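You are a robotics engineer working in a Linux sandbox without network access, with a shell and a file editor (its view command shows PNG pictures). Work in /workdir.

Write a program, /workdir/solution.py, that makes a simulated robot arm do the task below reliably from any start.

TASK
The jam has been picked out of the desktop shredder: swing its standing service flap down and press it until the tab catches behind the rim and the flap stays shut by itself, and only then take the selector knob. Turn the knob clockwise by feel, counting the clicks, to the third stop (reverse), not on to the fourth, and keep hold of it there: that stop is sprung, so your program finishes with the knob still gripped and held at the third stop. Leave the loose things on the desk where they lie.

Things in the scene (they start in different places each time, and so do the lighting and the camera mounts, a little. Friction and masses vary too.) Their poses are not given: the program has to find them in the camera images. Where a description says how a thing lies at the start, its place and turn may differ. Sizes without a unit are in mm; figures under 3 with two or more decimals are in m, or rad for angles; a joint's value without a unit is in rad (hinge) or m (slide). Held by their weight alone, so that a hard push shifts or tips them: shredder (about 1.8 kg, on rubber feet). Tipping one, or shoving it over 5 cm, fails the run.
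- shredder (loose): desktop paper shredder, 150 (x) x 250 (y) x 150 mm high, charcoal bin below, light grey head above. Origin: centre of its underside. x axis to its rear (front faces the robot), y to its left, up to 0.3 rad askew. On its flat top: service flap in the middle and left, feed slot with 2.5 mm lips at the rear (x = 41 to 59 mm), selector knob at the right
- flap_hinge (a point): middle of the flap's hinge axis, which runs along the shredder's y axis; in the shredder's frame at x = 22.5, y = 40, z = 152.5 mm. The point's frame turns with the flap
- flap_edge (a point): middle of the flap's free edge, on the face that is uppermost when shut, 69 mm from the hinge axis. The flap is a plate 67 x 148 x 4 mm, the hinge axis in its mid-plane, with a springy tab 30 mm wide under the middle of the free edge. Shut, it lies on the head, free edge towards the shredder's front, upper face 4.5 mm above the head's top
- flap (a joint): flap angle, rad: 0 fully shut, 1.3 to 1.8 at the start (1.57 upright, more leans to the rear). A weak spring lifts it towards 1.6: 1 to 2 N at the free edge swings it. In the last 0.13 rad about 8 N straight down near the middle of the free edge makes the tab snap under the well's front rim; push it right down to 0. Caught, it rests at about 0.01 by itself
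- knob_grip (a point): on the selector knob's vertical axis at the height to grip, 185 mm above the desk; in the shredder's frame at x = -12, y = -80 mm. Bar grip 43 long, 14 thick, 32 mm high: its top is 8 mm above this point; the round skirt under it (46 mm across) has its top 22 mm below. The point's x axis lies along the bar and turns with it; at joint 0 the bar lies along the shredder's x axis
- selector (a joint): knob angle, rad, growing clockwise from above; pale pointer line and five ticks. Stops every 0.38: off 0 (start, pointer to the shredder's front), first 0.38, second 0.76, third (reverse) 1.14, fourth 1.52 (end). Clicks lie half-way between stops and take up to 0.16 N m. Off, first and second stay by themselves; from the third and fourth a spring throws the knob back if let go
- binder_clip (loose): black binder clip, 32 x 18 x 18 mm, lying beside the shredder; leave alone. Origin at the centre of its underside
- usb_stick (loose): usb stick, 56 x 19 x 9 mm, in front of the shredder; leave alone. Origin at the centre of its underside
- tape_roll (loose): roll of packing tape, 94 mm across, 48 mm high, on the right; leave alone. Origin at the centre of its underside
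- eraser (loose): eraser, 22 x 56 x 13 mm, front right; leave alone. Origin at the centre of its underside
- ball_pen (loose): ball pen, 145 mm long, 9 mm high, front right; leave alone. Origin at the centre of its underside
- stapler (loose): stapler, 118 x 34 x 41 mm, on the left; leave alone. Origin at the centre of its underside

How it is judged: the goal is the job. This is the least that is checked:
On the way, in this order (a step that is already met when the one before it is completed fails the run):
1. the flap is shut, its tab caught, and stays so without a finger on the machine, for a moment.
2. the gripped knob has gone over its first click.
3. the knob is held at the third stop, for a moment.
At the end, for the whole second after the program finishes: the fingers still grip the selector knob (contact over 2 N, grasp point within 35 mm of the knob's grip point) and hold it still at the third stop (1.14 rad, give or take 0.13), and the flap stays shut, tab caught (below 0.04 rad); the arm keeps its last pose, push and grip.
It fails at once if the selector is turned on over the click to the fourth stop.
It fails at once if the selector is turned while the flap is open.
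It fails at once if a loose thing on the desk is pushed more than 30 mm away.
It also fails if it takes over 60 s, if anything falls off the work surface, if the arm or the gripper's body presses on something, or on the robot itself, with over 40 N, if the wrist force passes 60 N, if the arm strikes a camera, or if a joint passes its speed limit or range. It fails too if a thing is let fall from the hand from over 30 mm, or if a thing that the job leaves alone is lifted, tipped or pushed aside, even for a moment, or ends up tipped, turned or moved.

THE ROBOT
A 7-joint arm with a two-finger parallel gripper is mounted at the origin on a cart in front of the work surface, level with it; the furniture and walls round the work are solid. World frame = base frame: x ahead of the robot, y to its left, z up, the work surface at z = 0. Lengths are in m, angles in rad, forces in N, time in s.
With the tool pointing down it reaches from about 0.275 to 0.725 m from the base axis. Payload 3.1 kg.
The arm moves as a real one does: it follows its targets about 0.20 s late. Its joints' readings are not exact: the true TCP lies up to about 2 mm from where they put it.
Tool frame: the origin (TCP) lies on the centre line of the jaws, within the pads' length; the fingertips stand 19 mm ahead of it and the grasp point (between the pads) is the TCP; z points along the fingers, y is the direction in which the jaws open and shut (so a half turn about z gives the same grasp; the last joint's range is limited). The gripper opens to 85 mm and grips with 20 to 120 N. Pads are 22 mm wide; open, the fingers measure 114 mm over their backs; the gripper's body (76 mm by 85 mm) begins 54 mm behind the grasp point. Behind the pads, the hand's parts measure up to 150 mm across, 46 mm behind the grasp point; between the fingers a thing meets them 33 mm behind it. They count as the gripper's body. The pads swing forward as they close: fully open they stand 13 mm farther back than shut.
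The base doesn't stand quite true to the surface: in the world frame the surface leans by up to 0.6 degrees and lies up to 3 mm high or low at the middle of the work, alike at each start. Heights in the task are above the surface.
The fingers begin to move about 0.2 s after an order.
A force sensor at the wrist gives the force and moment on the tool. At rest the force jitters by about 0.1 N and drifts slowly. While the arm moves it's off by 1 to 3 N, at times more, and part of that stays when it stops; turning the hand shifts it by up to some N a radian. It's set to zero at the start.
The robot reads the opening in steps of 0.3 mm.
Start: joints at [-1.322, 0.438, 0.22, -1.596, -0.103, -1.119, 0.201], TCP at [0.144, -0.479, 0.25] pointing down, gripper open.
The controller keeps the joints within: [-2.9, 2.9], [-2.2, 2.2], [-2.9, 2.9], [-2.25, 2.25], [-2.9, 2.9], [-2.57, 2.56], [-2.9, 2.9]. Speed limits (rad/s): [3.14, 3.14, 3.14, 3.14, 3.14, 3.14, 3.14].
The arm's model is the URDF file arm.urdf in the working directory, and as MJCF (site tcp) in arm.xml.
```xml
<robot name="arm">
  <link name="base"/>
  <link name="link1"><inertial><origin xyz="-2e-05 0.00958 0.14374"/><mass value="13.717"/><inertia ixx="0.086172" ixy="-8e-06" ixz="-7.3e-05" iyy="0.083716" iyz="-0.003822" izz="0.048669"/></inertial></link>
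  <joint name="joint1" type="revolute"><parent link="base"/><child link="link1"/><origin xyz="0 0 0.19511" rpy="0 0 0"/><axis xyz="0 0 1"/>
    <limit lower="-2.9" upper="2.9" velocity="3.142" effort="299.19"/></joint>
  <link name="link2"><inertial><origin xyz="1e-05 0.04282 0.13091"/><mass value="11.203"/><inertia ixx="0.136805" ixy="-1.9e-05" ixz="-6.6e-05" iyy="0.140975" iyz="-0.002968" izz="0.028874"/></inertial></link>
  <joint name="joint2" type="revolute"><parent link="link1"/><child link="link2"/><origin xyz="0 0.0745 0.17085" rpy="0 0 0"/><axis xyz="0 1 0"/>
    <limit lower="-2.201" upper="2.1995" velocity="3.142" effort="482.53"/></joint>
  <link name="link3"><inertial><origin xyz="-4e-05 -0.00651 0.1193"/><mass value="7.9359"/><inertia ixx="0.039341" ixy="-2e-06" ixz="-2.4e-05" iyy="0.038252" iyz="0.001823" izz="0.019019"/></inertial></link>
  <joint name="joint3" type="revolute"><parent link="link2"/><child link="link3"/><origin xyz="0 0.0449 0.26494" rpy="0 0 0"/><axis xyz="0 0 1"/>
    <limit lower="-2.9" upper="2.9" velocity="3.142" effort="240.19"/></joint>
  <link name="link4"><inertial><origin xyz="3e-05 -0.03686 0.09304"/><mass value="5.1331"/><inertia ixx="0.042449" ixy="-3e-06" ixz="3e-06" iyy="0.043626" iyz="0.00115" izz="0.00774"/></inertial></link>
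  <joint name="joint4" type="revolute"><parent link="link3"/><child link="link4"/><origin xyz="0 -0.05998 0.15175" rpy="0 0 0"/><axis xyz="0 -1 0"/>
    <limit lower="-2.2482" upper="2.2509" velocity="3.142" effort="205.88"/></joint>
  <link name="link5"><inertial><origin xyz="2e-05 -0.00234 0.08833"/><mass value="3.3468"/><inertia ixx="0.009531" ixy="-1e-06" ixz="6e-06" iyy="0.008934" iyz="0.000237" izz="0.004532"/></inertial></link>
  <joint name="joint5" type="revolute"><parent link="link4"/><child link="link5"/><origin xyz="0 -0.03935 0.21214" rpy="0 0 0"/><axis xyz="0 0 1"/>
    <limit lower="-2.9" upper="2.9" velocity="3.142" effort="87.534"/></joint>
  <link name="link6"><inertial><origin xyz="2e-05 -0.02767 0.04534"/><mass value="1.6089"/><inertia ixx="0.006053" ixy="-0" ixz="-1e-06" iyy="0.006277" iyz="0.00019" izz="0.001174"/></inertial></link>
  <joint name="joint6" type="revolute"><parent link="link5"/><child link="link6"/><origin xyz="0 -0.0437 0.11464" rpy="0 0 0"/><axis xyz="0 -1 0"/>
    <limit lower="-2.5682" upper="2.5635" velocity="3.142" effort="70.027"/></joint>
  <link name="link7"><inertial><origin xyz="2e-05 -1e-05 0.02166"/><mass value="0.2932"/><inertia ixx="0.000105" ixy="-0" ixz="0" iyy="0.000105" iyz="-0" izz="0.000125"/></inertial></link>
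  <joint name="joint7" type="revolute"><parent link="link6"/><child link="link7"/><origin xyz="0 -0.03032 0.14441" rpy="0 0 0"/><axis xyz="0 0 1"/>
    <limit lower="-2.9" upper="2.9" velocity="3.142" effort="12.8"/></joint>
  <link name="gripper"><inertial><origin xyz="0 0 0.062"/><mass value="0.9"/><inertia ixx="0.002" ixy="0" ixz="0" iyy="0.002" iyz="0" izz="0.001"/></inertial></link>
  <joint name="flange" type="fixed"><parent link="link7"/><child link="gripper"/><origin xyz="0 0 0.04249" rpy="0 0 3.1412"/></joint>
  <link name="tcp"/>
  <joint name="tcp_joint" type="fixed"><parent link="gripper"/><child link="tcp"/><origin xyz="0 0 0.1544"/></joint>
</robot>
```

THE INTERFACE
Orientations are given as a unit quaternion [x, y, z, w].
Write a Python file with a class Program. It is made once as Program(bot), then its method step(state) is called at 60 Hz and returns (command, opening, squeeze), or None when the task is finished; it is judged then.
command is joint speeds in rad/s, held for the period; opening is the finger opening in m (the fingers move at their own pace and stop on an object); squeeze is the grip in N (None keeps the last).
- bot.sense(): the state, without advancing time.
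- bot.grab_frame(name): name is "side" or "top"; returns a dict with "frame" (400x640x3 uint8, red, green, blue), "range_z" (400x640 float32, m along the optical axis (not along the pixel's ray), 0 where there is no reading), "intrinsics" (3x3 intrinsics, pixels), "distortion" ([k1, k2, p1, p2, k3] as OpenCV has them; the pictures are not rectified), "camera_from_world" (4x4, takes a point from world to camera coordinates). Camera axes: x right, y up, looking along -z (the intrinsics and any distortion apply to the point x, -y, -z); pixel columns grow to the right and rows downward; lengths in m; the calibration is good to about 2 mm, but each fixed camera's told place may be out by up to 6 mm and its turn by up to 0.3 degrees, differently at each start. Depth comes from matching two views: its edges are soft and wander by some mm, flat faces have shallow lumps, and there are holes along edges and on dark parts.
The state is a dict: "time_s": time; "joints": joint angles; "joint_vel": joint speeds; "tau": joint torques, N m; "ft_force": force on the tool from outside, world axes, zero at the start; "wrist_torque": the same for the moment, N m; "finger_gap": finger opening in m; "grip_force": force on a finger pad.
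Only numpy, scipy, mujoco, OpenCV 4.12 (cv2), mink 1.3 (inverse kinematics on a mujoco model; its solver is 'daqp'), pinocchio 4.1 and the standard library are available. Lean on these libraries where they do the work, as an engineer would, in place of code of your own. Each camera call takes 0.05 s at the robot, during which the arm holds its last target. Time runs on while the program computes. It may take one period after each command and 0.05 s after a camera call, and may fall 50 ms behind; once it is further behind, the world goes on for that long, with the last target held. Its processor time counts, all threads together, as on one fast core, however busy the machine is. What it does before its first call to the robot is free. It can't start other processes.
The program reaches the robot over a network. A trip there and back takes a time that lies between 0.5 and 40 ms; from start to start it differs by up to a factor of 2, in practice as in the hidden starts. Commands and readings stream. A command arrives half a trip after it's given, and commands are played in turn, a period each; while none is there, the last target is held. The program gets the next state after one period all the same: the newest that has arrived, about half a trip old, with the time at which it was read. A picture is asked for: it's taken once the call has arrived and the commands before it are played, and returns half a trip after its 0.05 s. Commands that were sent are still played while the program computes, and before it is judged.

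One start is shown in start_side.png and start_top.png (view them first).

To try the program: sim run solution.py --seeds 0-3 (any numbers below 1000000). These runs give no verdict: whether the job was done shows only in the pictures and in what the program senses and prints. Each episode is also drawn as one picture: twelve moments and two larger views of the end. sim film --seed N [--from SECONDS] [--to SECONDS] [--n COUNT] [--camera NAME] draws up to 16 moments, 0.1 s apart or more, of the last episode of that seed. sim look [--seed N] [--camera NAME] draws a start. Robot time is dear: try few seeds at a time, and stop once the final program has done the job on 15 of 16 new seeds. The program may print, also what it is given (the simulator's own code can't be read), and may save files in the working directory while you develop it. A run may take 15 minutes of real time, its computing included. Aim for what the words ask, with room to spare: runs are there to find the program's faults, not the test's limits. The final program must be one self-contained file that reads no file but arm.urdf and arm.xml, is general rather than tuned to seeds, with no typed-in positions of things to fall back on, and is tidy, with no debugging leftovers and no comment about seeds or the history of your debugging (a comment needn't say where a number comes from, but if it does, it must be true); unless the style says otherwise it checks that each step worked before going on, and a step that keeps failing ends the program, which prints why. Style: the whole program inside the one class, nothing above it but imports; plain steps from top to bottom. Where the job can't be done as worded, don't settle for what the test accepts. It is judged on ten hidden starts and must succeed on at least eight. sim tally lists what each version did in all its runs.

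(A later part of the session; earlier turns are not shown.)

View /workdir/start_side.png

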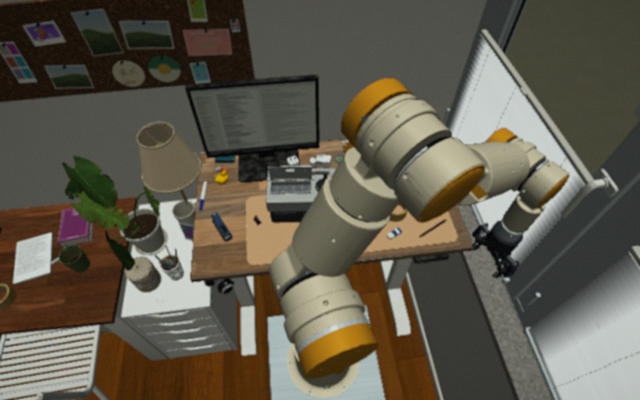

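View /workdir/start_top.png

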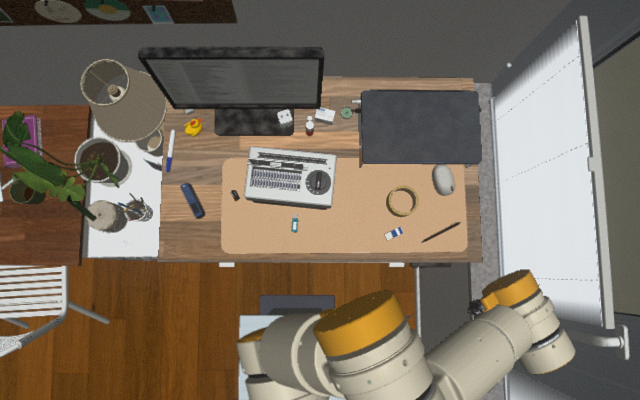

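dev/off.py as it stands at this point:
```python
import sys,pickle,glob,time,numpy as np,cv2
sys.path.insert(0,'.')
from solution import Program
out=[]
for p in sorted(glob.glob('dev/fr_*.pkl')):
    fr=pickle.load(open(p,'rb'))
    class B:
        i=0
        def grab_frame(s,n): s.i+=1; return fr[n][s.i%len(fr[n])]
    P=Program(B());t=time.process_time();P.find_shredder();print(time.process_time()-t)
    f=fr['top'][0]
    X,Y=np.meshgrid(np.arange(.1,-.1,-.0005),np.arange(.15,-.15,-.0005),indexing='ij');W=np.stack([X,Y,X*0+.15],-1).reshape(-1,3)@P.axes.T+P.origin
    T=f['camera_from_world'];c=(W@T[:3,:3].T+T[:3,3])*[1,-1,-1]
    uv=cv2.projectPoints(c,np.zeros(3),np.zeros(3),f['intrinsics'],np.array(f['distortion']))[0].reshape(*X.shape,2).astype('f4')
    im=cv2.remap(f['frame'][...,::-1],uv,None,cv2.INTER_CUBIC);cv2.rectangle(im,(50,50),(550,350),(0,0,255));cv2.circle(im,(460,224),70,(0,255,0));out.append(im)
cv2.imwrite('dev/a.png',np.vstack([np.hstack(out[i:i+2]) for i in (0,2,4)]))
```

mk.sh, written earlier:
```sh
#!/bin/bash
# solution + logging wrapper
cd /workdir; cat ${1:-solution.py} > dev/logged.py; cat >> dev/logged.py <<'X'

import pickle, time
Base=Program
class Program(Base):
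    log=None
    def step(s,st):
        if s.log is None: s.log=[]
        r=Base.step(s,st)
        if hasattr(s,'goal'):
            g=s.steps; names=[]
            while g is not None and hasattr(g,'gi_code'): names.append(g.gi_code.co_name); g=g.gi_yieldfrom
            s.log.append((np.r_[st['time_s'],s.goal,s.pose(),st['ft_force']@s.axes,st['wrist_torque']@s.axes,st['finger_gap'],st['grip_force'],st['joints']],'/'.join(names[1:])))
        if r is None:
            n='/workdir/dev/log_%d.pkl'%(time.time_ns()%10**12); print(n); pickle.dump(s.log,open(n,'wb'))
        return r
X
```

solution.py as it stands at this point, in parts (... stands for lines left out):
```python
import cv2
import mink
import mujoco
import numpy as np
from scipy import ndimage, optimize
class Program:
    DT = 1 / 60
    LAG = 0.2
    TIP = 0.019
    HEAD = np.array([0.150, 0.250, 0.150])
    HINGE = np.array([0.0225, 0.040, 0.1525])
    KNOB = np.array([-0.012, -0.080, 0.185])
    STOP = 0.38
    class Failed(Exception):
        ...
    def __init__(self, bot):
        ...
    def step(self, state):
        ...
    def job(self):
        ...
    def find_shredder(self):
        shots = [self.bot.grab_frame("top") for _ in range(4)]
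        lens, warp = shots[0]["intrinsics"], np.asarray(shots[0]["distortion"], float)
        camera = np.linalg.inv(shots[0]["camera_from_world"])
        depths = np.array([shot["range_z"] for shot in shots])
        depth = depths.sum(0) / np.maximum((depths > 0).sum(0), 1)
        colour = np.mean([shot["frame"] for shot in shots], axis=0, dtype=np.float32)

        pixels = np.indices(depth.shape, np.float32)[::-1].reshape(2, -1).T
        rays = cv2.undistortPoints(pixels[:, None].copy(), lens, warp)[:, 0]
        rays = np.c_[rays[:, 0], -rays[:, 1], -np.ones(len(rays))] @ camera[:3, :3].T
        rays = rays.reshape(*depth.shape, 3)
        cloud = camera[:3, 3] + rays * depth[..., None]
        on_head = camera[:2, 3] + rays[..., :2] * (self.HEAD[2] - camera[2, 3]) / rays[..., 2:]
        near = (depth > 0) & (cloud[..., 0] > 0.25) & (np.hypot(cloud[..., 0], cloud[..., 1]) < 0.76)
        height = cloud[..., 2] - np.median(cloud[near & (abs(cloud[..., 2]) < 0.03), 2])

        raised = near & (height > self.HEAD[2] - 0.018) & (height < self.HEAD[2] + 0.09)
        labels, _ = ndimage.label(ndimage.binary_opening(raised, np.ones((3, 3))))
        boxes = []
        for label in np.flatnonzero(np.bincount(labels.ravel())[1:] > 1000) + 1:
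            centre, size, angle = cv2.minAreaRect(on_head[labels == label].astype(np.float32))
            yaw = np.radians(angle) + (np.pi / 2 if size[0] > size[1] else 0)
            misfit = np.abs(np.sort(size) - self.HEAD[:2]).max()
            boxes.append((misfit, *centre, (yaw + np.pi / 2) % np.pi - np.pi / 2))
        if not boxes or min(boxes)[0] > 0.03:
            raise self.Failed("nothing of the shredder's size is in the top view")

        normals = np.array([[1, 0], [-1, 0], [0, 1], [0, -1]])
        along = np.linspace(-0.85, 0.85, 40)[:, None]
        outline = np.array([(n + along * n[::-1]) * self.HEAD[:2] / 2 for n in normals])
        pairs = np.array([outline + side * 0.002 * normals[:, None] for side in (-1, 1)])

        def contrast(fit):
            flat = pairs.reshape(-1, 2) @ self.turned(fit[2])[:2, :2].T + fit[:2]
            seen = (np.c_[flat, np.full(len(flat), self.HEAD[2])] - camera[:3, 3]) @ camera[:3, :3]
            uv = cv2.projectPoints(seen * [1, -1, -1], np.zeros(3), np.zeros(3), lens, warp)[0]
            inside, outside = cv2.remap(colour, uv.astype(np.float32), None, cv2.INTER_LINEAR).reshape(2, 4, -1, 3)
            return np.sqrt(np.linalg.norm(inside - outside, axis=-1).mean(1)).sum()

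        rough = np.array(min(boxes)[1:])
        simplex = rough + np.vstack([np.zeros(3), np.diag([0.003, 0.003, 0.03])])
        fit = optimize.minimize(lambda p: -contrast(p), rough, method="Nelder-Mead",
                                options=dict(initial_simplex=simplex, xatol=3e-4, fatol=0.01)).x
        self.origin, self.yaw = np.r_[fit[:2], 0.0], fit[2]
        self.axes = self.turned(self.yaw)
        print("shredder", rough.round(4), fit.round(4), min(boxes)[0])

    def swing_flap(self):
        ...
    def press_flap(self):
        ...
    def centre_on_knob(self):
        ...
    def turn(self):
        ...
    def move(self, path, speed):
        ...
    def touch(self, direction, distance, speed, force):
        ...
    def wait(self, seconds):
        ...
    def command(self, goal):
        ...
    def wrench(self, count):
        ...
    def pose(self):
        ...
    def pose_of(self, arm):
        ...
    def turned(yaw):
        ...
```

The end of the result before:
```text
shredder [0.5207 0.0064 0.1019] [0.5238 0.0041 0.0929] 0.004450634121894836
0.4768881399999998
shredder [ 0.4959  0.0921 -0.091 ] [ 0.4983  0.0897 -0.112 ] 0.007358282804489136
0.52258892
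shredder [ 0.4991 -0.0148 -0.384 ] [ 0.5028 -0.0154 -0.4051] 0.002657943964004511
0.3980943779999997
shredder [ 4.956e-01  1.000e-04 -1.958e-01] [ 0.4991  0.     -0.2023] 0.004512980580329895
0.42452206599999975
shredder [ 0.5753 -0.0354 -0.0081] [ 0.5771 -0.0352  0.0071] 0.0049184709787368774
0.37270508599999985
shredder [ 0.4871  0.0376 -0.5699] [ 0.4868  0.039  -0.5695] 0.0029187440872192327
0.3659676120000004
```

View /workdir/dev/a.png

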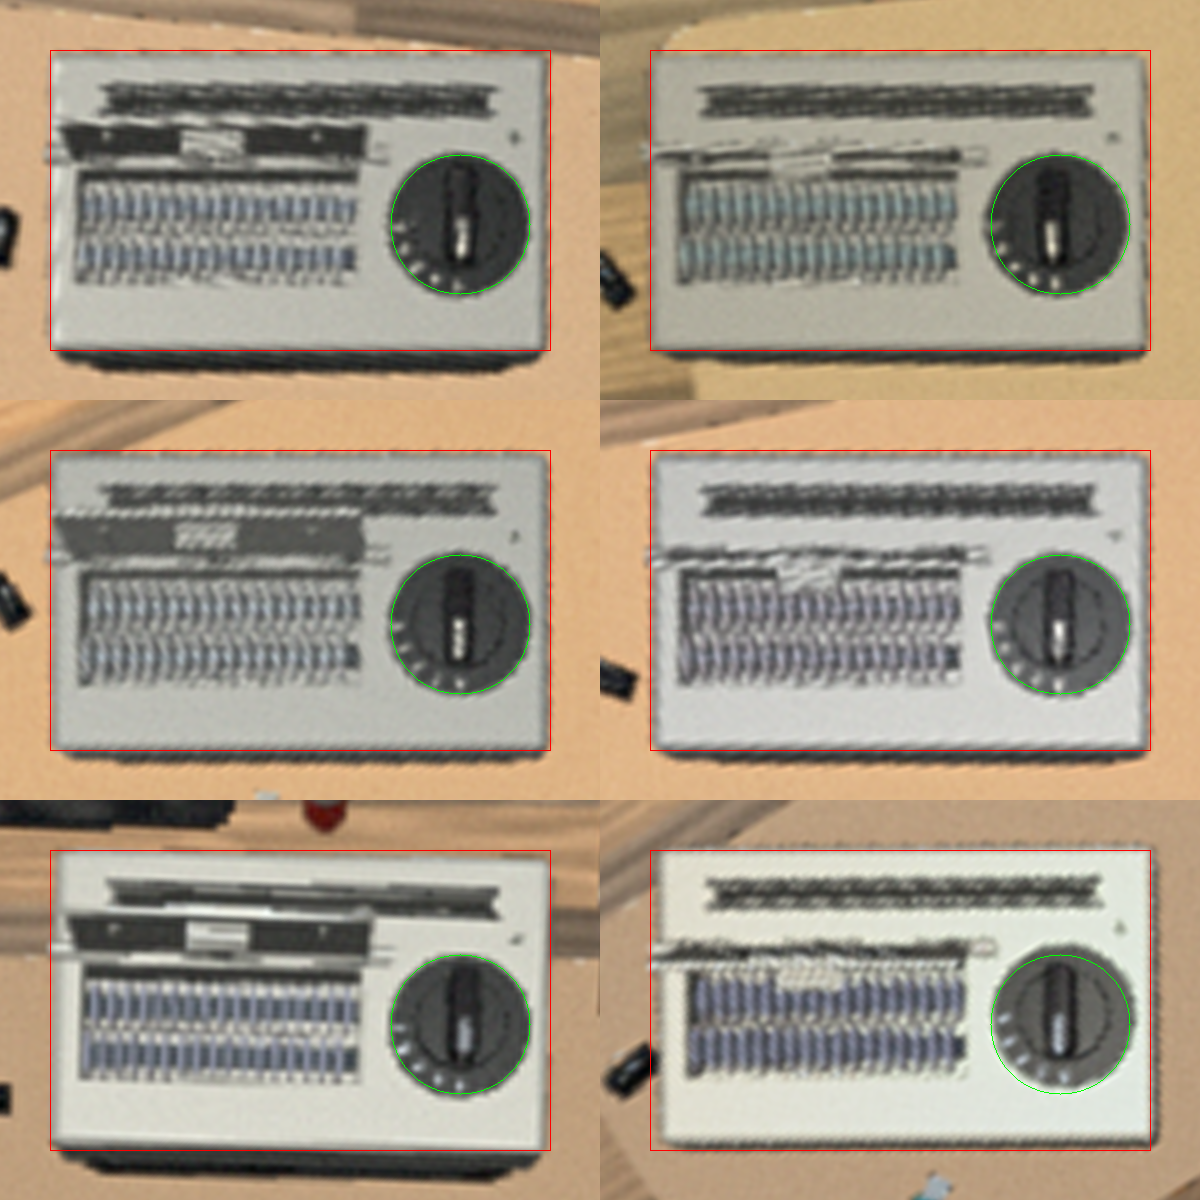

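```bash
cd /workdir; python3 - <<'E'
s=open('solution.py').read()
a=s.index("        normals = np.array([[1, 0]");b=s.index("        def contrast")
s=s[:a]+'''        along = np.linspace(-0.85, 0.85, 40)[:, None]
        ring = np.c_[np.cos(np.linspace(0, 2 * np.pi, 40)), np.sin(np.linspace(0, 2 * np.pi, 40))]
        pairs = np.array([[(n + along * n[::-1]) * self.HEAD[:2] / 2 + n * margin
                           for n in np.array([[1, 0], [-1, 0], [0, 1], [0, -1]])]
                          + [self.KNOB[:2] + ring * (0.035 + margin)]
                          for margin in (-0.003, 0.003)])

'''+s[b:]
s=s.replace("reshape(2, 4, -1, 3)","reshape(2, 5, -1, 3)").replace("np.sqrt(np.linalg.norm(inside - outside, axis=-1).mean(1)).sum()","np.sqrt(np.linalg.norm(inside - outside, axis=-1).mean(1)) @ [1, 1, 1, 1, 4]")
open('solution.py','w').write(s)
E
python3 dev/off.py | grep shred; dev/mk.sh; sim run dev/logged.py --seeds 0; ls pics
cat > dev/plot.py <<'E'
import sys,pickle,numpy as np,cv2
L=pickle.load(open(sys.argv[1],'rb'));A=np.array([l[0] for l in L]);N=[l[1] for l in L]
t0,t1=(float(sys.argv[2]),float(sys.argv[3])) if len(sys.argv)>2 else (0,99)
k=(A[:,0]>=t0)&(A[:,0]<=t1);A=A[k];t=A[:,0]
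panels=[('x',[1,5],1e3),('y',[2,6],1e3),('z',[3,7],1e3),('tw',[4,8],1),('F',[9,10,11],1),('Mz',[14],1),('gap/grip',[15],1e3)]
W,H=1500,190;out=[]
for n,c,s in panels:
    im=np.full((H,W,3),255,'u1');v=A[:,c]*s;lo,hi=v.min(),v.max()+1e-6
    for tt in range(int(t[0])+1,int(t[-1])+1):
        x=int(60+(tt-t[0])/(t[-1]-t[0])*(W-70));cv2.line(im,(x,0),(x,H),(225,225,225));cv2.putText(im,str(tt),(x,H-2),0,.35,(0,0,0))
    for g in np.linspace(lo,hi,5):
        y=int(H-15-(g-lo)/(hi-lo)*(H-25));cv2.line(im,(60,y),(W,y),(225,225,225));cv2.putText(im,'%.3f'%g if hi-lo<3 else '%.1f'%g,(0,y),0,.4,(0,0,0))
    for j,col in zip(range(len(c)),[(0,0,255),(0,150,0),(255,0,0)]):
        cv2.polylines(im,[np.c_[60+(t-t[0])/(t[-1]-t[0])*(W-70),H-15-(v[:,j]-lo)/(hi-lo)*(H-25)].astype('i4')],False,col)
    cv2.putText(im,n,(70,15),0,.5,(0,0,0));out.append(im)
cv2.imwrite(sys.argv[4] if len(sys.argv)>4 else 'dev/p.png',np.vstack(out))
E
```

```text
shredder [0.5207 0.0064 0.1019] [0.524  0.0045 0.0861] 0.004450634121894836
shredder [ 0.4959  0.0921 -0.091 ] [ 0.4944  0.0928 -0.0618] 0.007358282804489136
shredder [ 0.4991 -0.0148 -0.384 ] [ 0.5034 -0.0154 -0.405 ] 0.002657943964004511
shredder [ 4.956e-01  1.000e-04 -1.958e-01] [ 0.4996 -0.     -0.2098] 0.004512980580329895
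shredder [ 0.5753 -0.0354 -0.0081] [ 0.5772 -0.0347 -0.0115] 0.0049184709787368774
shredder [ 0.4871  0.0376 -0.5699] [ 0.4873  0.0378 -0.5327] 0.0029187440872192327
seed 0: ran (38.38 s)
  peaks (forces smoothed over 0.04 s; joint_speed as a share of its limit): {'wrist_N': 23.92, 'joint_speed': 0.47}
  printed:
    shredder [ 0.4991 -0.0148 -0.384 ] [ 0.5034 -0.0154 -0.405 ] 0.002657943964004511
    press [-3.16607051e-02  4.11776091e-02  1.71875063e-01 -1.03294778e-04]
    again [-0.02863874  0.04222995  0.17214035 -0.00044609]
    x [array([-0.00272604, -0.07888629,  0.18442294,  1.57255904]), array([-0.0300749 , -0.0783349 ,  0.18617775,  1.57227724])] 0.069954
    y [array([-0.01326687, -0.06757667,  0.18868606, -0.00064458]), array([-0.00997334, -0.09362074,  0.19039592, -0.00024103])] 0.040049999999999995
    grip 0.013083 41.957502365112305
    /workdir/dev/log_77348482050.pkl
seed 0 drawn, picture: /workdir/pics/film_7_0.png
1 run
film_7_0.png
```

View /workdir/pics/film_7_0.png

```bash
cd /workdir; L=dev/log_77348482050.pkl; python3 dev/plot.py $L 4 16 dev/p.png;python3 dev/plot.py $L 16 40 dev/q.png
```

View /workdir/dev/p.png

View /workdir/dev/q.png

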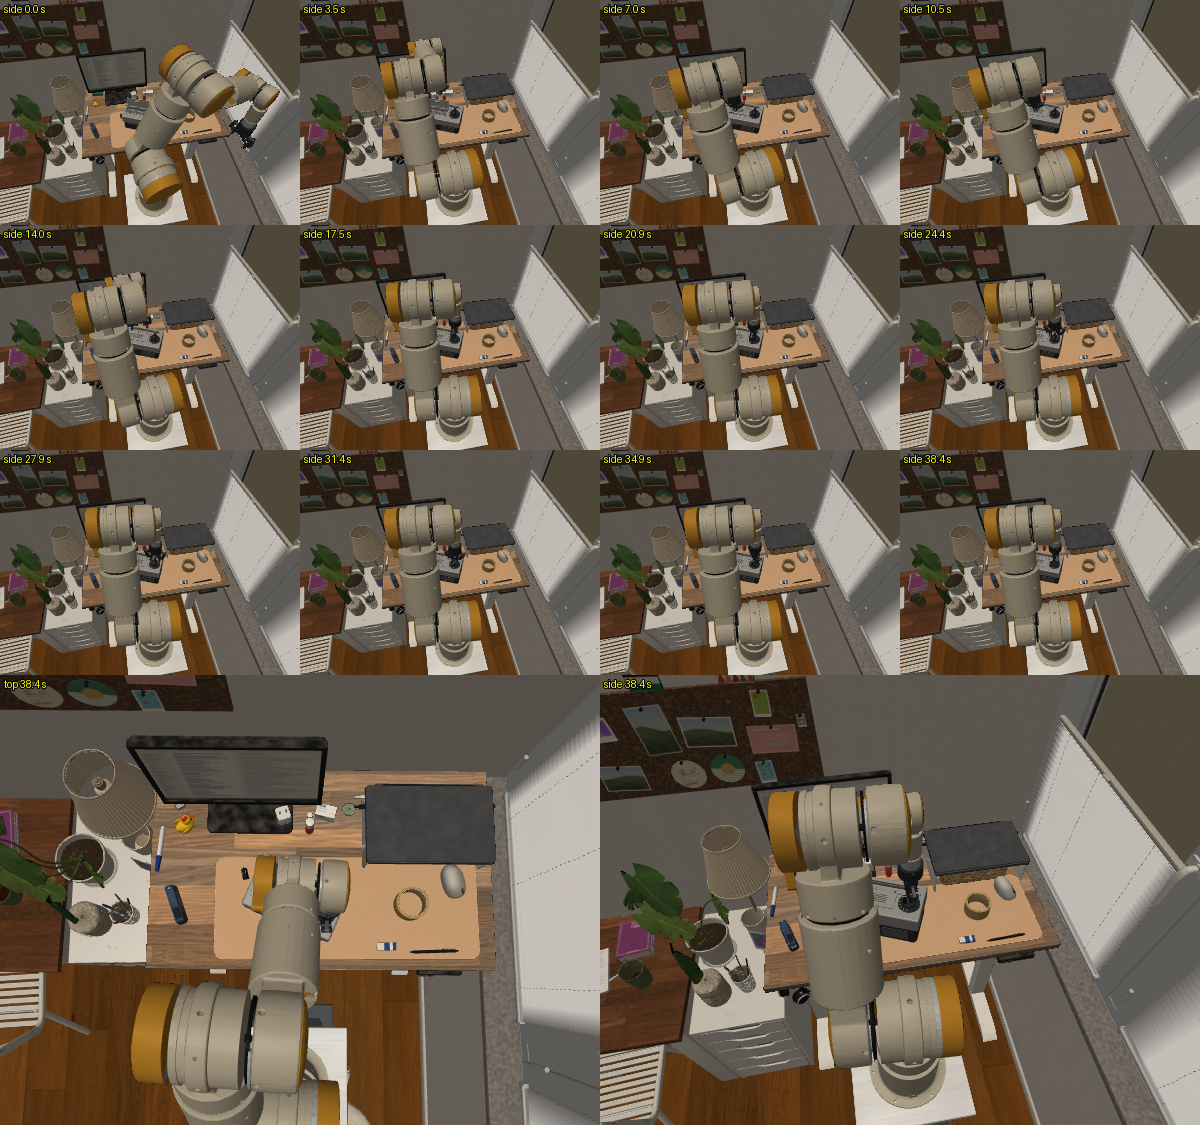

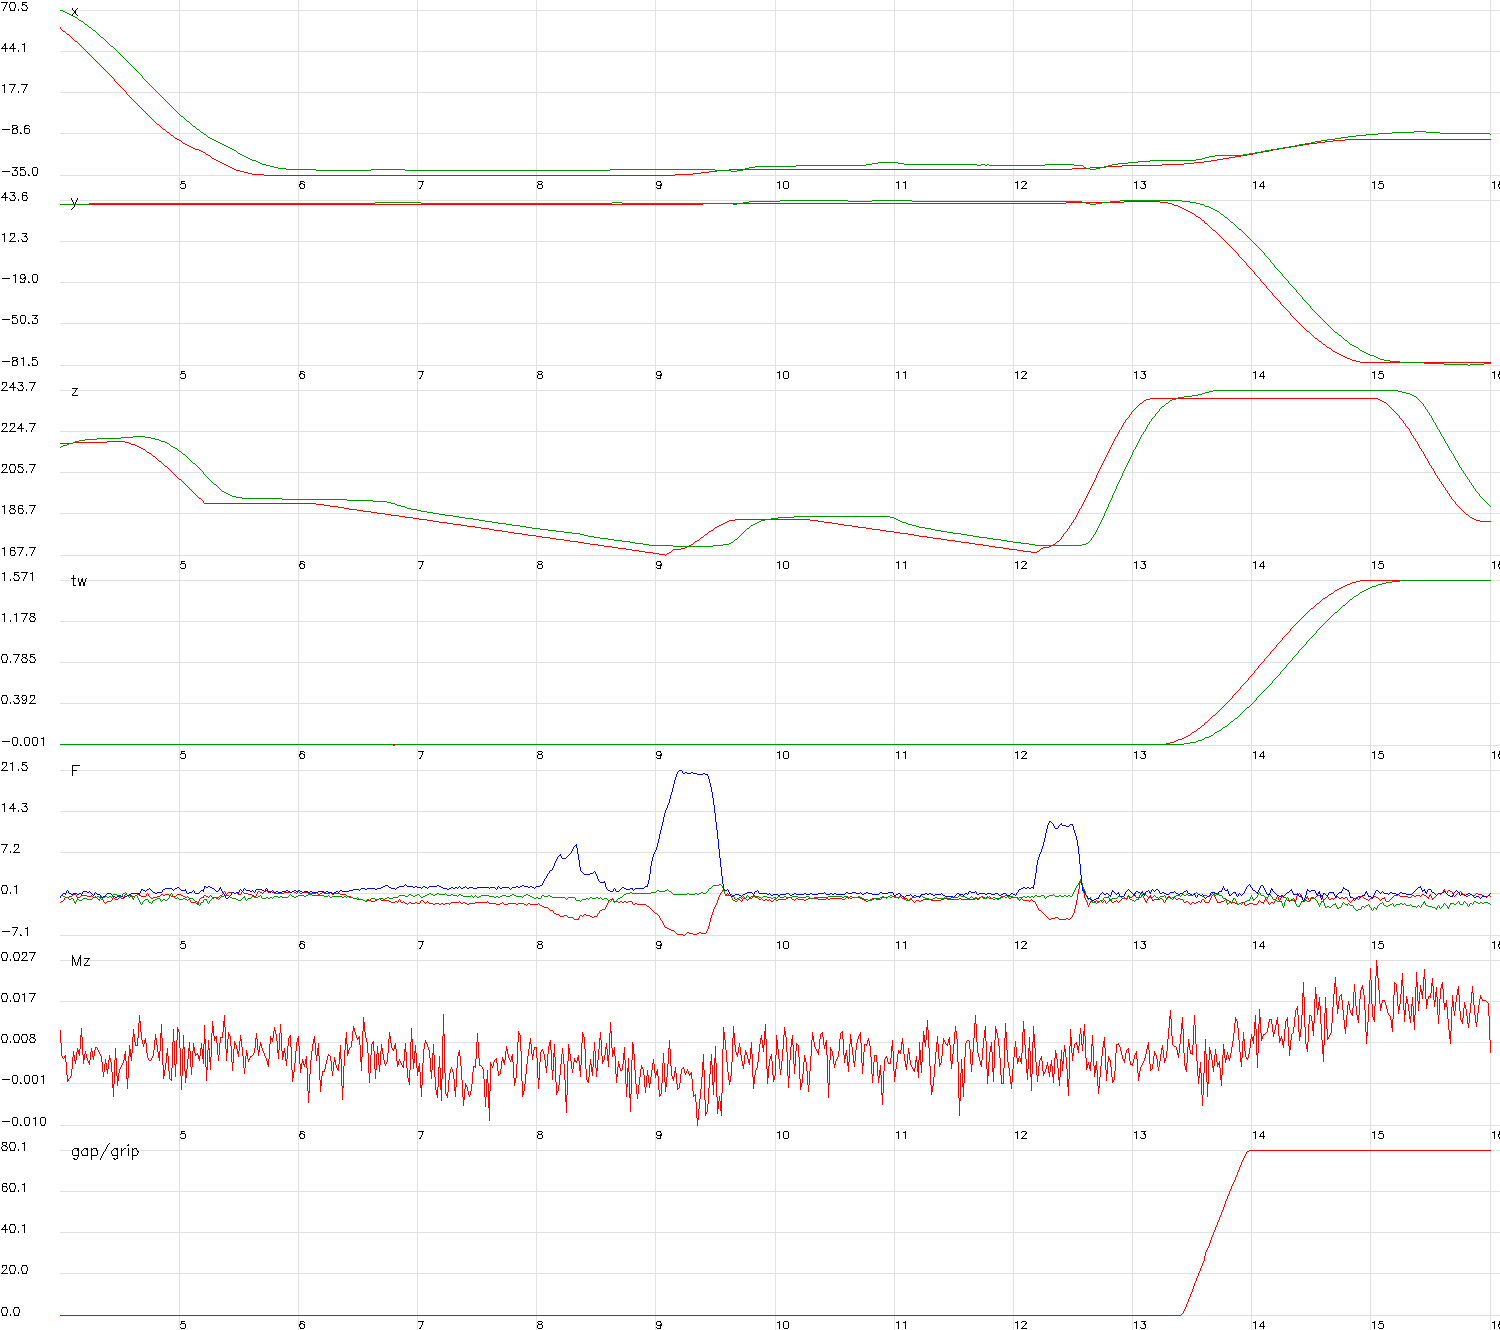

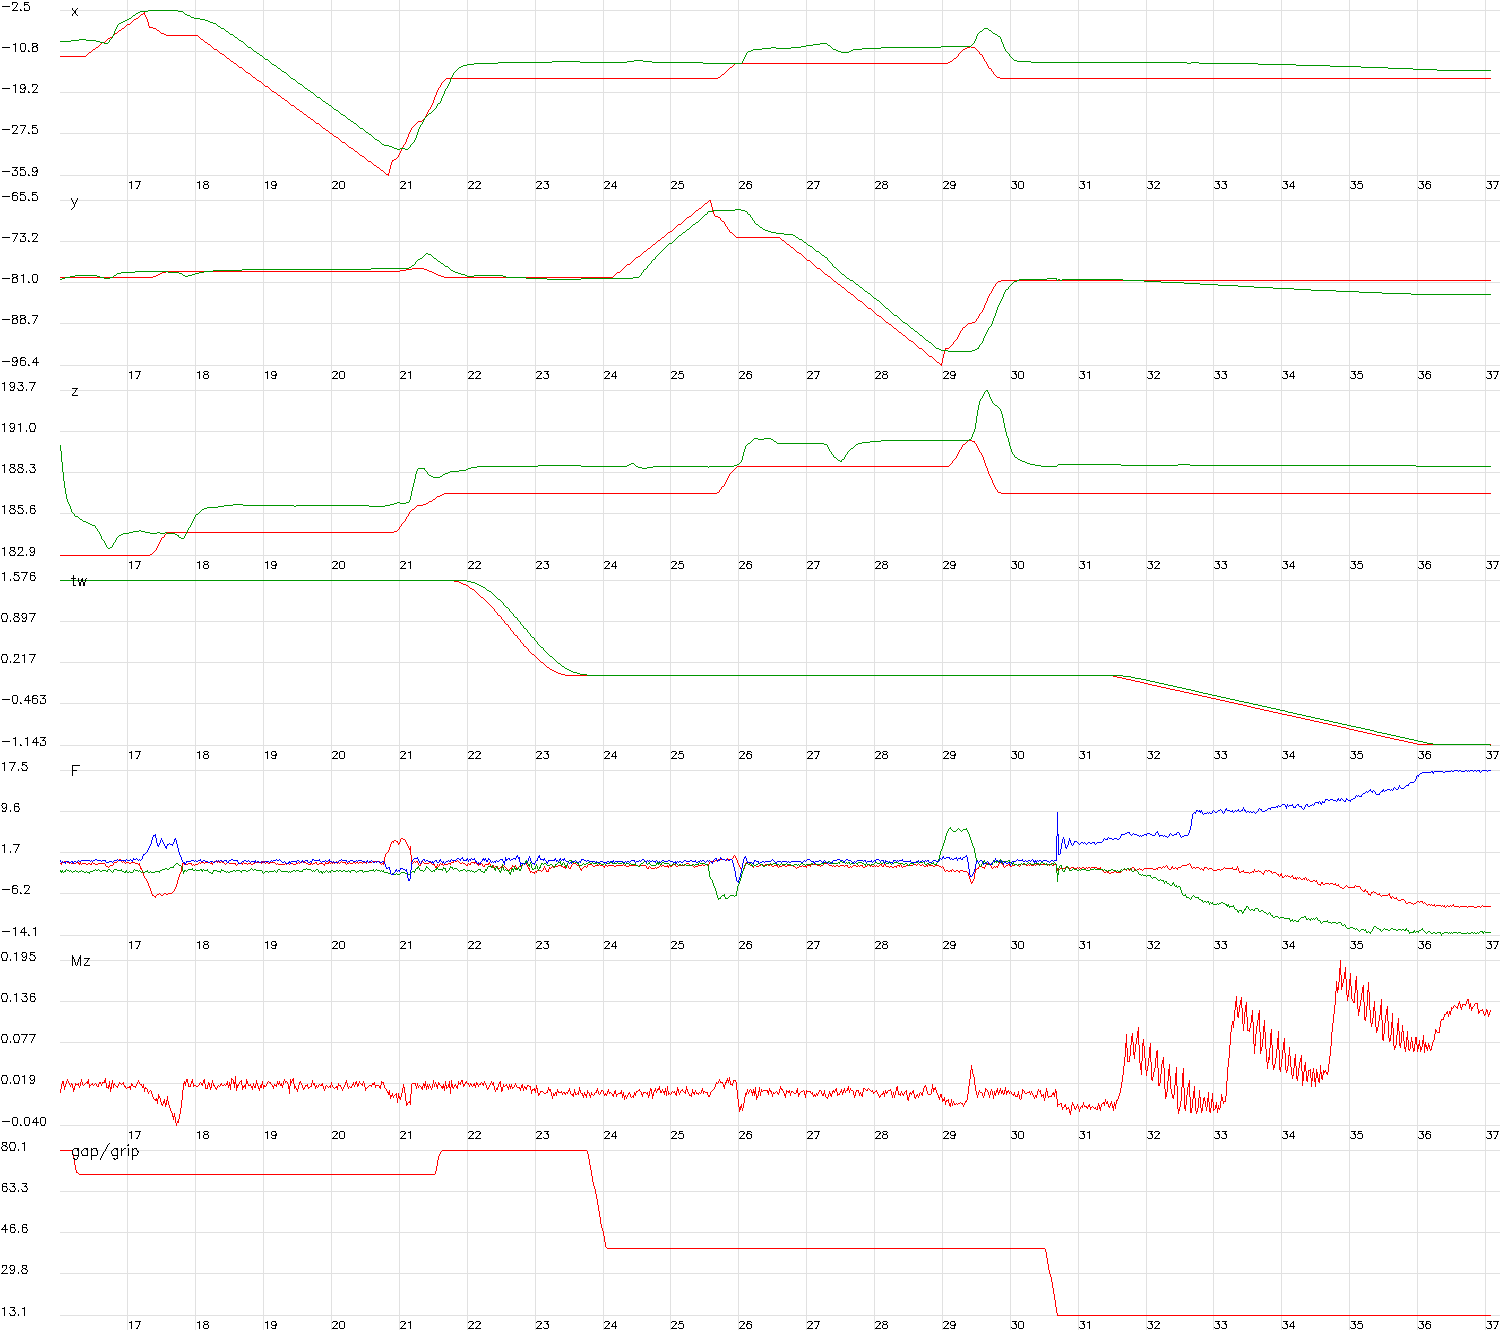

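```bash
cd /workdir; cat > solution.py <<'E'
import cv2
import mink
import mujoco
import numpy as np
from scipy import ndimage, optimize


class Program:
    """Shuts the shredder's flap, then turns its selector to the third stop and holds it there.

    The steps are generators that yield one joint-speed command per period. Hand poses are
    [x, y, z, twist] of the TCP in the shredder's frame, with the fingers pointing down;
    at twist 0 the jaws close along the shredder's y axis.
    """

    DT = 1 / 60
    TIP = 0.019                                 # shut fingertips ahead of the TCP
    PAD = 0.022                                 # pad width
    HEAD = np.array([0.150, 0.250, 0.150])      # shredder size
    HINGE = np.array([0.0225, 0.040, 0.1525])
    FLAP_PROUD = 0.0045                         # shut flap's face above the head
    KNOB = np.array([-0.012, -0.080, 0.185])
    BAR = np.array([0.043, 0.014])              # knob's bar, along x and y
    DIAL_RADIUS = 0.035                         # dark disc round the knob
    STOP = 0.38                                 # angle from stop to stop
    CLEAR = 0.27                                # TCP height that clears the standing flap

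    class Failed(Exception):
        """A step did not work; the message says why."""

    def __init__(self, bot):
        self.bot = bot
        model = mujoco.MjModel.from_xml_path("arm.xml")
        self.target = mink.Configuration(model)
        self.actual = mink.Configuration(model)
        self.reach = mink.FrameTask("tcp", "site", position_cost=1.0, orientation_cost=1.0)
        self.elbow = mink.PostureTask(model, cost=[0, 0, 0.02, 0, 0, 0, 0], gain=0.01)
        self.elbow.set_target(np.zeros(7))
        self.limits = [mink.ConfigurationLimit(model),
                       mink.VelocityLimit(model, {f"joint{i}": 2.0 for i in range(1, 8)})]
        self.opening, self.squeeze = 0.085, 40.0
        self.trim = np.zeros(4)
        self.felt = []
        self.steps = self.job()

    def step(self, state):
        self.state = state
        self.felt.append(np.r_[state["ft_force"], state["wrist_torque"][2]])
        try:
            return next(self.steps), self.opening, self.squeeze
        except StopIteration:
            print("Done: the flap is latched and the knob is held at the third stop.")
        except self.Failed as why:
            print(f"Stopped: {why}.")
        return None

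    # ---- The job ----

    def job(self):
        self.find_shredder()
        self.target.update(self.state["joints"])
        self.goal = self.pose_of(self.target)

        for force in (16.0, 22.0):
            yield from self.swing_flap()
            head_top = yield from self.latch_flap(force)
            if head_top is not None:
                break
        else:
            raise self.Failed("the flap's tab did not catch in two tries")

        yield from self.grip_knob(head_top)
        yield from self.turn_knob()
        yield from self.check_hold()

    def find_shredder(self):
        """Sets the shredder's frame from the top camera: roughly by depth, then by colour edges."""
        shots = [self.bot.grab_frame("top") for _ in range(4)]
        lens, warp = shots[0]["intrinsics"], np.asarray(shots[0]["distortion"], float)
        camera = np.linalg.inv(shots[0]["camera_from_world"])
        eye, view = camera[:3, 3], camera[:3, :3] * [1, -1, -1]
        depths = np.array([shot["range_z"] for shot in shots])
        depth = depths.sum(0) / np.maximum((depths > 0).sum(0), 1)
        colour = np.mean([shot["frame"] for shot in shots], axis=0, dtype=np.float32)

        # Heights above the desk, for everything within reach in front of the robot.
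        pixels = np.dstack(np.indices(depth.shape, np.float32)[::-1]).reshape(-1, 1, 2)
        rays = cv2.undistortPoints(pixels, lens, warp).reshape(*depth.shape, 2)
        rays = np.dstack([rays, np.ones_like(depth)]) @ view.T
        x, y, z = np.moveaxis(eye + rays * depth[..., None], -1, 0)
        near = (depth > 0) & (x > 0.25) & (np.hypot(x, y) < 0.8)
        height = z - np.median(z[near & (abs(z) < 0.03)])

        # The shredder is the patch as high as its head that best fits the head's size.
        raised = near & (height > self.HEAD[2] - 0.018) & (height < self.HEAD[2] + 0.09)
        labels, _ = ndimage.label(ndimage.binary_opening(raised, np.ones((3, 3))))
        boxes = []
        for label in np.flatnonzero(np.bincount(labels.ravel())[1:] > 1000) + 1:
            patch = rays[labels == label]
            flat = eye[:2] + patch[:, :2] * (self.HEAD[2] - eye[2]) / patch[:, 2:]
            centre, size, angle = cv2.minAreaRect(flat.astype(np.float32))
            yaw = np.radians(angle) + (np.pi / 2 if size[0] > size[1] else 0)
            misfit = np.abs(np.sort(size) - self.HEAD[:2]).max()
            boxes.append((misfit, centre, (yaw + np.pi / 2) % np.pi - np.pi / 2))
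        if not boxes or min(boxes)[0] > 0.03:
            raise self.Failed("nothing of the shredder's size is in the top view")
        _, centre, yaw = min(boxes)

        def colours(points, centre, yaw):
            """Colours at points on the head's top, were the shredder at this centre and yaw."""
            flat = points.reshape(-1, 2) @ self.about_z(yaw)[:2, :2].T + centre
            seen = (np.c_[flat, np.full(len(flat), self.HEAD[2])] - eye) @ view
            uv = cv2.projectPoints(seen, np.zeros(3), np.zeros(3), lens, warp)[0]
            found = cv2.remap(colour, uv.astype(np.float32), None, cv2.INTER_LINEAR)
            return found.reshape(*points.shape[:-1], 3)

        # Yaw: where the head's four edges, each averaged along its length, look sharpest.
        along = np.linspace(-0.85, 0.85, 50)[:, None]
        edges = np.array([[(side + along * side[::-1]) * self.HEAD[:2] / 2 + side * margin
                           for margin in np.arange(-0.008, 0.0081, 0.001)]
                          for side in np.array([[1, 0], [-1, 0], [0, 1], [0, -1]])])
        yaws = yaw + np.arange(-0.06, 0.061, 0.005)
        sharpness = [np.log((np.diff(colours(edges, centre, a).mean(2), axis=1) ** 2).sum((1, 2))).sum()
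                     for a in yaws]
        self.yaw = yaws[np.argmax(ndimage.gaussian_filter1d(sharpness, 1.0))]
        self.axes = self.about_z(self.yaw)

        # Place: where the dark dial stands out most from the pale head round it.
        angles = np.linspace(0, 2 * np.pi, 48, endpoint=False)
        rings = np.array([self.KNOB[:2] + np.c_[np.cos(angles), np.sin(angles)] * (self.DIAL_RADIUS + margin)
                          for margin in (-0.002, 0.002)])

        def dial_shade(place):
            inside, outside = colours(rings, place, self.yaw).mean((1, 2))
            return inside / outside

        place = optimize.brute(dial_shade, [(c - 0.01, c + 0.01) for c in centre], Ns=21, finish=None)
        if dial_shade(place) > 0.8:
            raise self.Failed("the selector's dial is not where the shredder's outline puts it")
        self.origin = np.r_[place, 0.0]
        print(f"Shredder at x {place[0]:.3f}, y {place[1]:.3f} m, yaw {self.yaw:.3f} rad.")

    def swing_flap(self):
        """Lowers the shut fingers behind the flap and draws it forward until it is nearly down."""
        self.opening = 0.0
        x, y, z = self.HINGE + [self.PAD / 2, 0, self.TIP]
        behind = x + 0.042
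        yield from self.move([behind, y, self.CLEAR, 0], 0.3)
        yield from self.settle()
        yield from self.move([behind, y, z + 0.048, 0], 0.08)
        arc = [[x - radius * np.cos(angle), y, z + radius * np.sin(angle), 0]
               for angle, radius in np.linspace([np.pi / 2, 0.048], [0.35, 0.058], 12)]
        near_edge = [self.HINGE[0] - 0.058, y, arc[-1][2], 0]
        yield from self.move(arc + [near_edge], 0.06)

    def latch_flap(self, force):
        """Presses the flap home. Returns the height of the head's top, or None if not caught."""
        spot, start = self.goal.copy(), len(self.felt)
        home = yield from self.touch([0, 0, -1], 0.03, force)
        push = ndimage.uniform_filter1d(np.array(self.felt[start:])[:, 2], 3)
        snap = (np.maximum.accumulate(push) - push).max()

        # Let go, then feel for the flap again: an uncaught one is met higher up.
        yield from self.move(np.r_[spot[:2], home[2] + 0.008, 0], 0.04)
        rest = yield from self.touch([0, 0, -1], 0.02, 3.0)
        rise = rest[2] - home[2]
        print(f"Flap: force fell {snap:.1f} N at the snap; it rests {rise * 1000:.1f} mm above home.")
        caught = snap > 2.5 and rise < 0.002
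        yield from self.move(np.r_[spot[:2], 0.24 if caught else self.CLEAR, 0], 0.12)
        return home[2] - self.TIP - self.FLAP_PROUD if caught else None

    def grip_knob(self, head_top):
        """Finds the knob's axis by feeling both sides and both ends of its bar, then grips it."""
        spot = np.r_[self.KNOB[:2], head_top + self.KNOB[2] - self.HEAD[2] + 0.004, 0]
        self.opening = 0.054
        yield from self.move(np.r_[spot[:2], self.goal[2], 0], 0.2)
        yield from self.move(spot, 0.06)
        spot[1] = yield from self.find_middle(axis=1)

        # The pads stand farther back when wide open, so the hand goes lower for the bar's ends.
        self.opening = 0.075
        yield from self.move(spot, 0.05)
        yield from self.move(spot + [0, 0, -0.004, np.pi / 2], 0.05)
        spot[0] = yield from self.find_middle(axis=0)
        yield from self.move(np.r_[spot[:2], self.goal[2:]], 0.05)
        yield from self.move(spot, 0.05)

        self.opening = self.BAR[1] + 0.012
        yield from self.settle()
        yield from self.wait(0.3)
        self.unloaded = self.wrench(12)
        self.opening = 0.0
        yield from self.wait(0.8)
        if not self.holding():
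            raise self.Failed("the jaws did not close on the knob's bar")

    def find_middle(self, axis):
        """Touches the bar with each open jaw in turn; returns its middle along that axis."""
        start, direction = self.goal.copy(), np.eye(3)[axis]
        for _ in range(2):
            first = yield from self.touch(direction, 0.04, 2.5)
            yield from self.move(self.goal - np.r_[direction, 0] * 0.008, 0.04)
            second = yield from self.touch(-direction, 0.045, 2.5)
            size = self.state["finger_gap"] - (first - second)[axis]
            middle = (first + second)[axis] / 2
            print(f"Bar along {'xy'[axis]}: {size * 1000:.1f} mm, "
                  f"{(middle - start[axis]) * 1000:+.1f} mm from where the camera put it.")
            if abs(size - self.BAR[axis]) < 0.004:
                return middle
            yield from self.move(start, 0.03)
        raise self.Failed("what the jaws feel is not the size of the knob's bar")

    def turn_knob(self):
        """Turns clockwise until three clicks and the stop after them have been felt.

        The resisting moment climbs steeply at each stop and falls away over each click.
        """
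        rate, swing = 0.2, 0.03
        clicks, falling, extreme = [], False, -np.inf
        while True:
            if self.goal[3] < -(3 * self.STOP + 0.12):
                yield from self.move(np.r_[self.goal[:3], -3 * self.STOP], 0.05)
                raise self.Failed(f"no third stop felt where it should be ({len(clicks)} clicks)")
            yield self.comply(-rate)
            if not self.holding():
                raise self.Failed("the knob slipped from the grip")
            moment, angle = self.wrench(8)[3], -self.pose()[3]
            if falling:
                extreme = min(extreme, moment)
                if moment > extreme + swing and angle > (len(clicks) - 0.3) * self.STOP:
                    print(f"Click {len(clicks)} at {clicks[-1]:.2f} rad, its stop at {angle:.2f} rad.")
                    if len(clicks) == 3:
                        break
                    falling, extreme = False, moment
            else:
                extreme = max(extreme, moment)
                if moment < extreme - swing:
                    clicks.append(angle)
                    falling, extreme = True, moment

        # The stop is felt a little late and the target runs ahead of the hand: come back to it.
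        self.third_stop = angle - 0.03
        yield from self.move(np.r_[self.goal[:3], -self.third_stop], 0.05)

    def check_hold(self):
        yield from self.wait(1.0)
        angle = -self.pose()[3]
        print(f"Holding at {angle:.3f} rad with {self.state['grip_force']:.0f} N.")
        if not self.holding() or abs(angle - 3 * self.STOP) > 0.1:
            raise self.Failed("the knob is not held at the third stop")

    # ---- Motions ----

    def move(self, path, speed):
        """Goes smoothly through one or more poses; gives up on meeting something solid."""
        points = np.vstack([self.goal, path])
        legs = np.diff(points, axis=0)
        spans = np.maximum(np.linalg.norm(legs[:, :3], axis=1) / speed, abs(legs[:, 3]) / 1.2)
        times = np.r_[0, np.cumsum(spans)]
        before = np.linalg.norm(self.wrench(3)[:3])
        for share in np.linspace(0, 1, int((times[-1] + 0.25) / self.DT) + 1)[1:]:
            time = times[-1] * (1 - np.cos(np.pi * share)) / 2
            yield self.command([np.interp(time, times, column) for column in points.T])
            if np.linalg.norm(self.wrench(3)[:3]) > before + 20:
                yield from self.retreat()
                raise self.Failed("the hand ran into something")

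    def touch(self, direction, distance, force):
        """Creeps on until the given force resists; returns the pose at that moment."""
        speed = 0.01
        stride = np.r_[direction, 0] * speed * self.DT
        yield from self.wait(0.5)
        zero = self.wrench(8)
        for _ in range(round(distance / speed / self.DT)):
            yield self.command(self.goal + stride)
            if (zero - self.wrench(2))[:3] @ direction > force:
                contact = self.pose()
                for _ in range(4):          # take back what the target has run ahead
                    yield self.command(self.goal - 4 * stride)
                return contact
        raise self.Failed("the fingers felt nothing where they expected to touch")

    def comply(self, twist_rate):
        """One period of turning, giving way to forces so that the shredder is not dragged."""
        load = (self.wrench(6) - self.unloaded)[:3]
        drift = 0.0006 * (load - np.clip(load, -2.0, 2.0))
        return self.command(self.goal + np.r_[drift, twist_rate] * self.DT)

    def settle(self):
        """Trims away the steady offset between the goal and where the joints say the hand is."""
        yield from self.wait(0.4)
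        self.trim[:3] += (self.goal - self.pose())[:3]
        yield from self.wait(0.2)

    def retreat(self):
        """Draws the target back to where the hand is."""
        for goal in np.linspace(self.goal, self.pose(), 6):
            yield self.command(goal)

    def wait(self, seconds):
        for _ in range(round(seconds / self.DT)):
            yield self.command(self.goal)

    def command(self, goal):
        """Joint speeds that carry the arm's target to this hand pose in one period."""
        self.goal = np.array(goal, float)
        aim = self.goal + self.trim
        down = self.about_z(self.yaw + aim[3]) @ np.diag([1, -1, -1])
        self.reach.set_target(mink.SE3.from_rotation_and_translation(
            mink.SO3.from_matrix(down), self.origin + self.axes @ aim[:3]))
        speeds = mink.solve_ik(self.target, [self.reach, self.elbow], self.DT, "daqp",
                               damping=1e-6, limits=self.limits)
        self.target.integrate_inplace(speeds, self.DT)
        return speeds

    # ---- Readings ----

    def holding(self):
        return abs(self.state["finger_gap"] - self.BAR[1]) < 0.004 and self.state["grip_force"] > 10

    def wrench(self, count):
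        """Force in the shredder's axes and moment about the vertical, over the last readings."""
        mean = np.mean(self.felt[-count:], axis=0)
        return np.r_[mean[:3] @ self.axes, mean[3]]

    def pose(self):
        self.actual.update(self.state["joints"])
        return self.pose_of(self.actual)

    def pose_of(self, arm):
        tcp = arm.get_transform_frame_to_world("tcp", "site").as_matrix()
        x_axis = tcp[:3, 0] @ self.axes
        return np.r_[(tcp[:3, 3] - self.origin) @ self.axes, np.arctan2(x_axis[1], x_axis[0])]

    @staticmethod
    def about_z(angle):
        return mink.SO3.from_z_radians(angle).as_matrix()
E
python3 dev/off.py
```

View /workdir/dev/a.png

```text
Shredder at x 0.524, y 0.005 m, yaw 0.087 rad.
0.33452192899999966
Shredder at x 0.498, y 0.092 m, yaw -0.111 rad.
0.26593000700000013
Shredder at x 0.503, y -0.015 m, yaw -0.404 rad.
0.2492577090000001
Shredder at x 0.499, y 0.001 m, yaw -0.201 rad.
0.25680998200000005
Shredder at x 0.577, y -0.034 m, yaw -0.013 rad.
0.286801219
Shredder at x 0.489, y 0.036 m, yaw -0.566 rad.
0.20194873999999974
```

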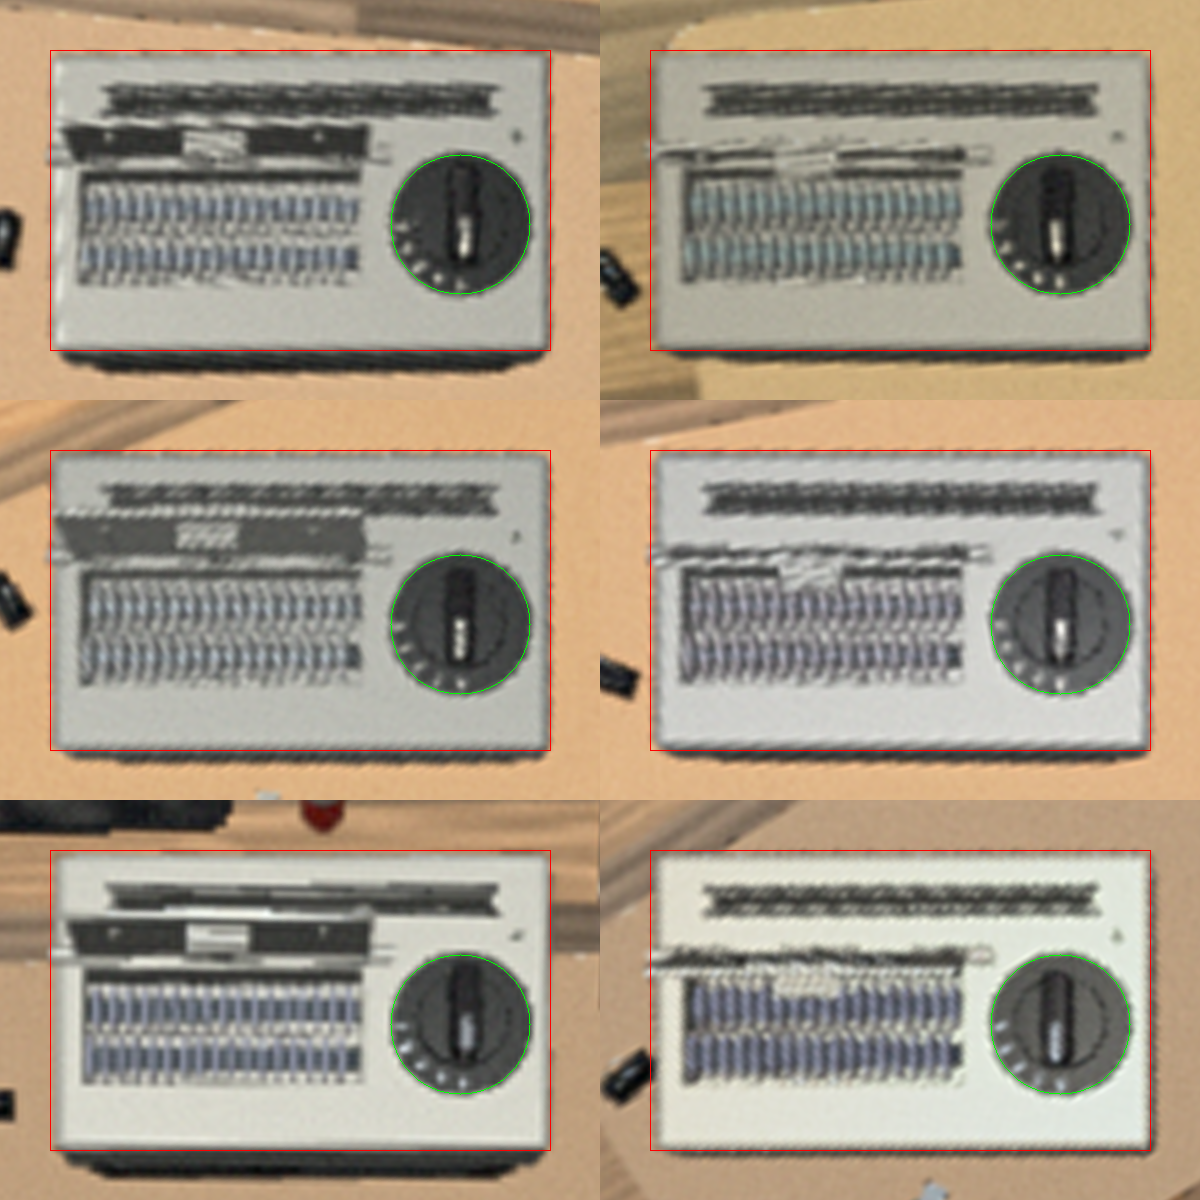

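```bash
cd /workdir; dev/mk.sh; sim run dev/logged.py --seeds 1-3
```

```text
seed 1: ran (41.98 s, 0.05 s of it while the program computed)
  peaks (forces smoothed over 0.04 s; joint_speed as a share of its limit): {'wrist_N': 26.41, 'joint_speed': 0.49}
  printed:
    Shredder at x 0.498, y 0.092 m, yaw -0.111 rad.
    Flap: force fell 5.6 N at the snap; it rests 0.4 mm above home.
    Bar along y: 13.7 mm, -6.2 mm from where the camera put it.
    Bar along x: 42.7 mm, +4.6 mm from where the camera put it.
    Click 1 at 0.09 rad, its stop at 0.39 rad.
    Click 2 at 0.49 rad, its stop at 0.77 rad.
    Click 3 at 0.88 rad, its stop at 1.16 rad.
    Holding at 1.133 rad with 44 N.
    Done: the flap is latched and the knob is held at the third stop.
    /workdir/dev/log_370008809428.pkl
seed 2: ran (41.28 s)
  peaks (forces smoothed over 0.04 s; joint_speed as a share of its limit): {'wrist_N': 25.54, 'joint_speed': 0.49}
  printed:
    Shredder at x 0.524, y 0.005 m, yaw 0.087 rad.
    Flap: force fell 7.3 N at the snap; it rests 0.3 mm above home.
    Bar along y: 14.2 mm, -0.0 mm from where the camera put it.
    Bar along x: 42.7 mm, -5.8 mm from where the camera put it.
    Click 1 at 0.10 rad, its stop at 0.38 rad.
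    Click 2 at 0.48 rad, its stop at 0.76 rad.
    Click 3 at 0.88 rad, its stop at 1.15 rad.
    Holding at 1.126 rad with 44 N.
    Done: the flap is latched and the knob is held at the third stop.
    /workdir/dev/log_369918116268.pkl
seed 3: ran (42.19 s, 0.06 s of it while the program computed)
  peaks (forces smoothed over 0.04 s; joint_speed as a share of its limit): {'wrist_N': 27.36, 'joint_speed': 0.49}
  printed:
    Shredder at x 0.499, y 0.001 m, yaw -0.201 rad.
    Flap: force fell 6.1 N at the snap; it rests 0.4 mm above home.
    Bar along y: 13.8 mm, +4.6 mm from where the camera put it.
    Bar along x: 42.7 mm, -1.5 mm from where the camera put it.
    Click 1 at 0.10 rad, its stop at 0.39 rad.
    Click 2 at 0.47 rad, its stop at 0.77 rad.
    Click 3 at 0.86 rad, its stop at 1.15 rad.
    Holding at 1.125 rad with 41 N.
    Done: the flap is latched and the knob is held at the third stop.
    /workdir/dev/log_371028421874.pkl
seed 1 drawn, picture: /workdir/pics/film_10_1.png
seed 2 drawn, picture: /workdir/pics/film_10_2.png
seed 3 drawn, picture: /workdir/pics/film_10_3.png
3 run
```

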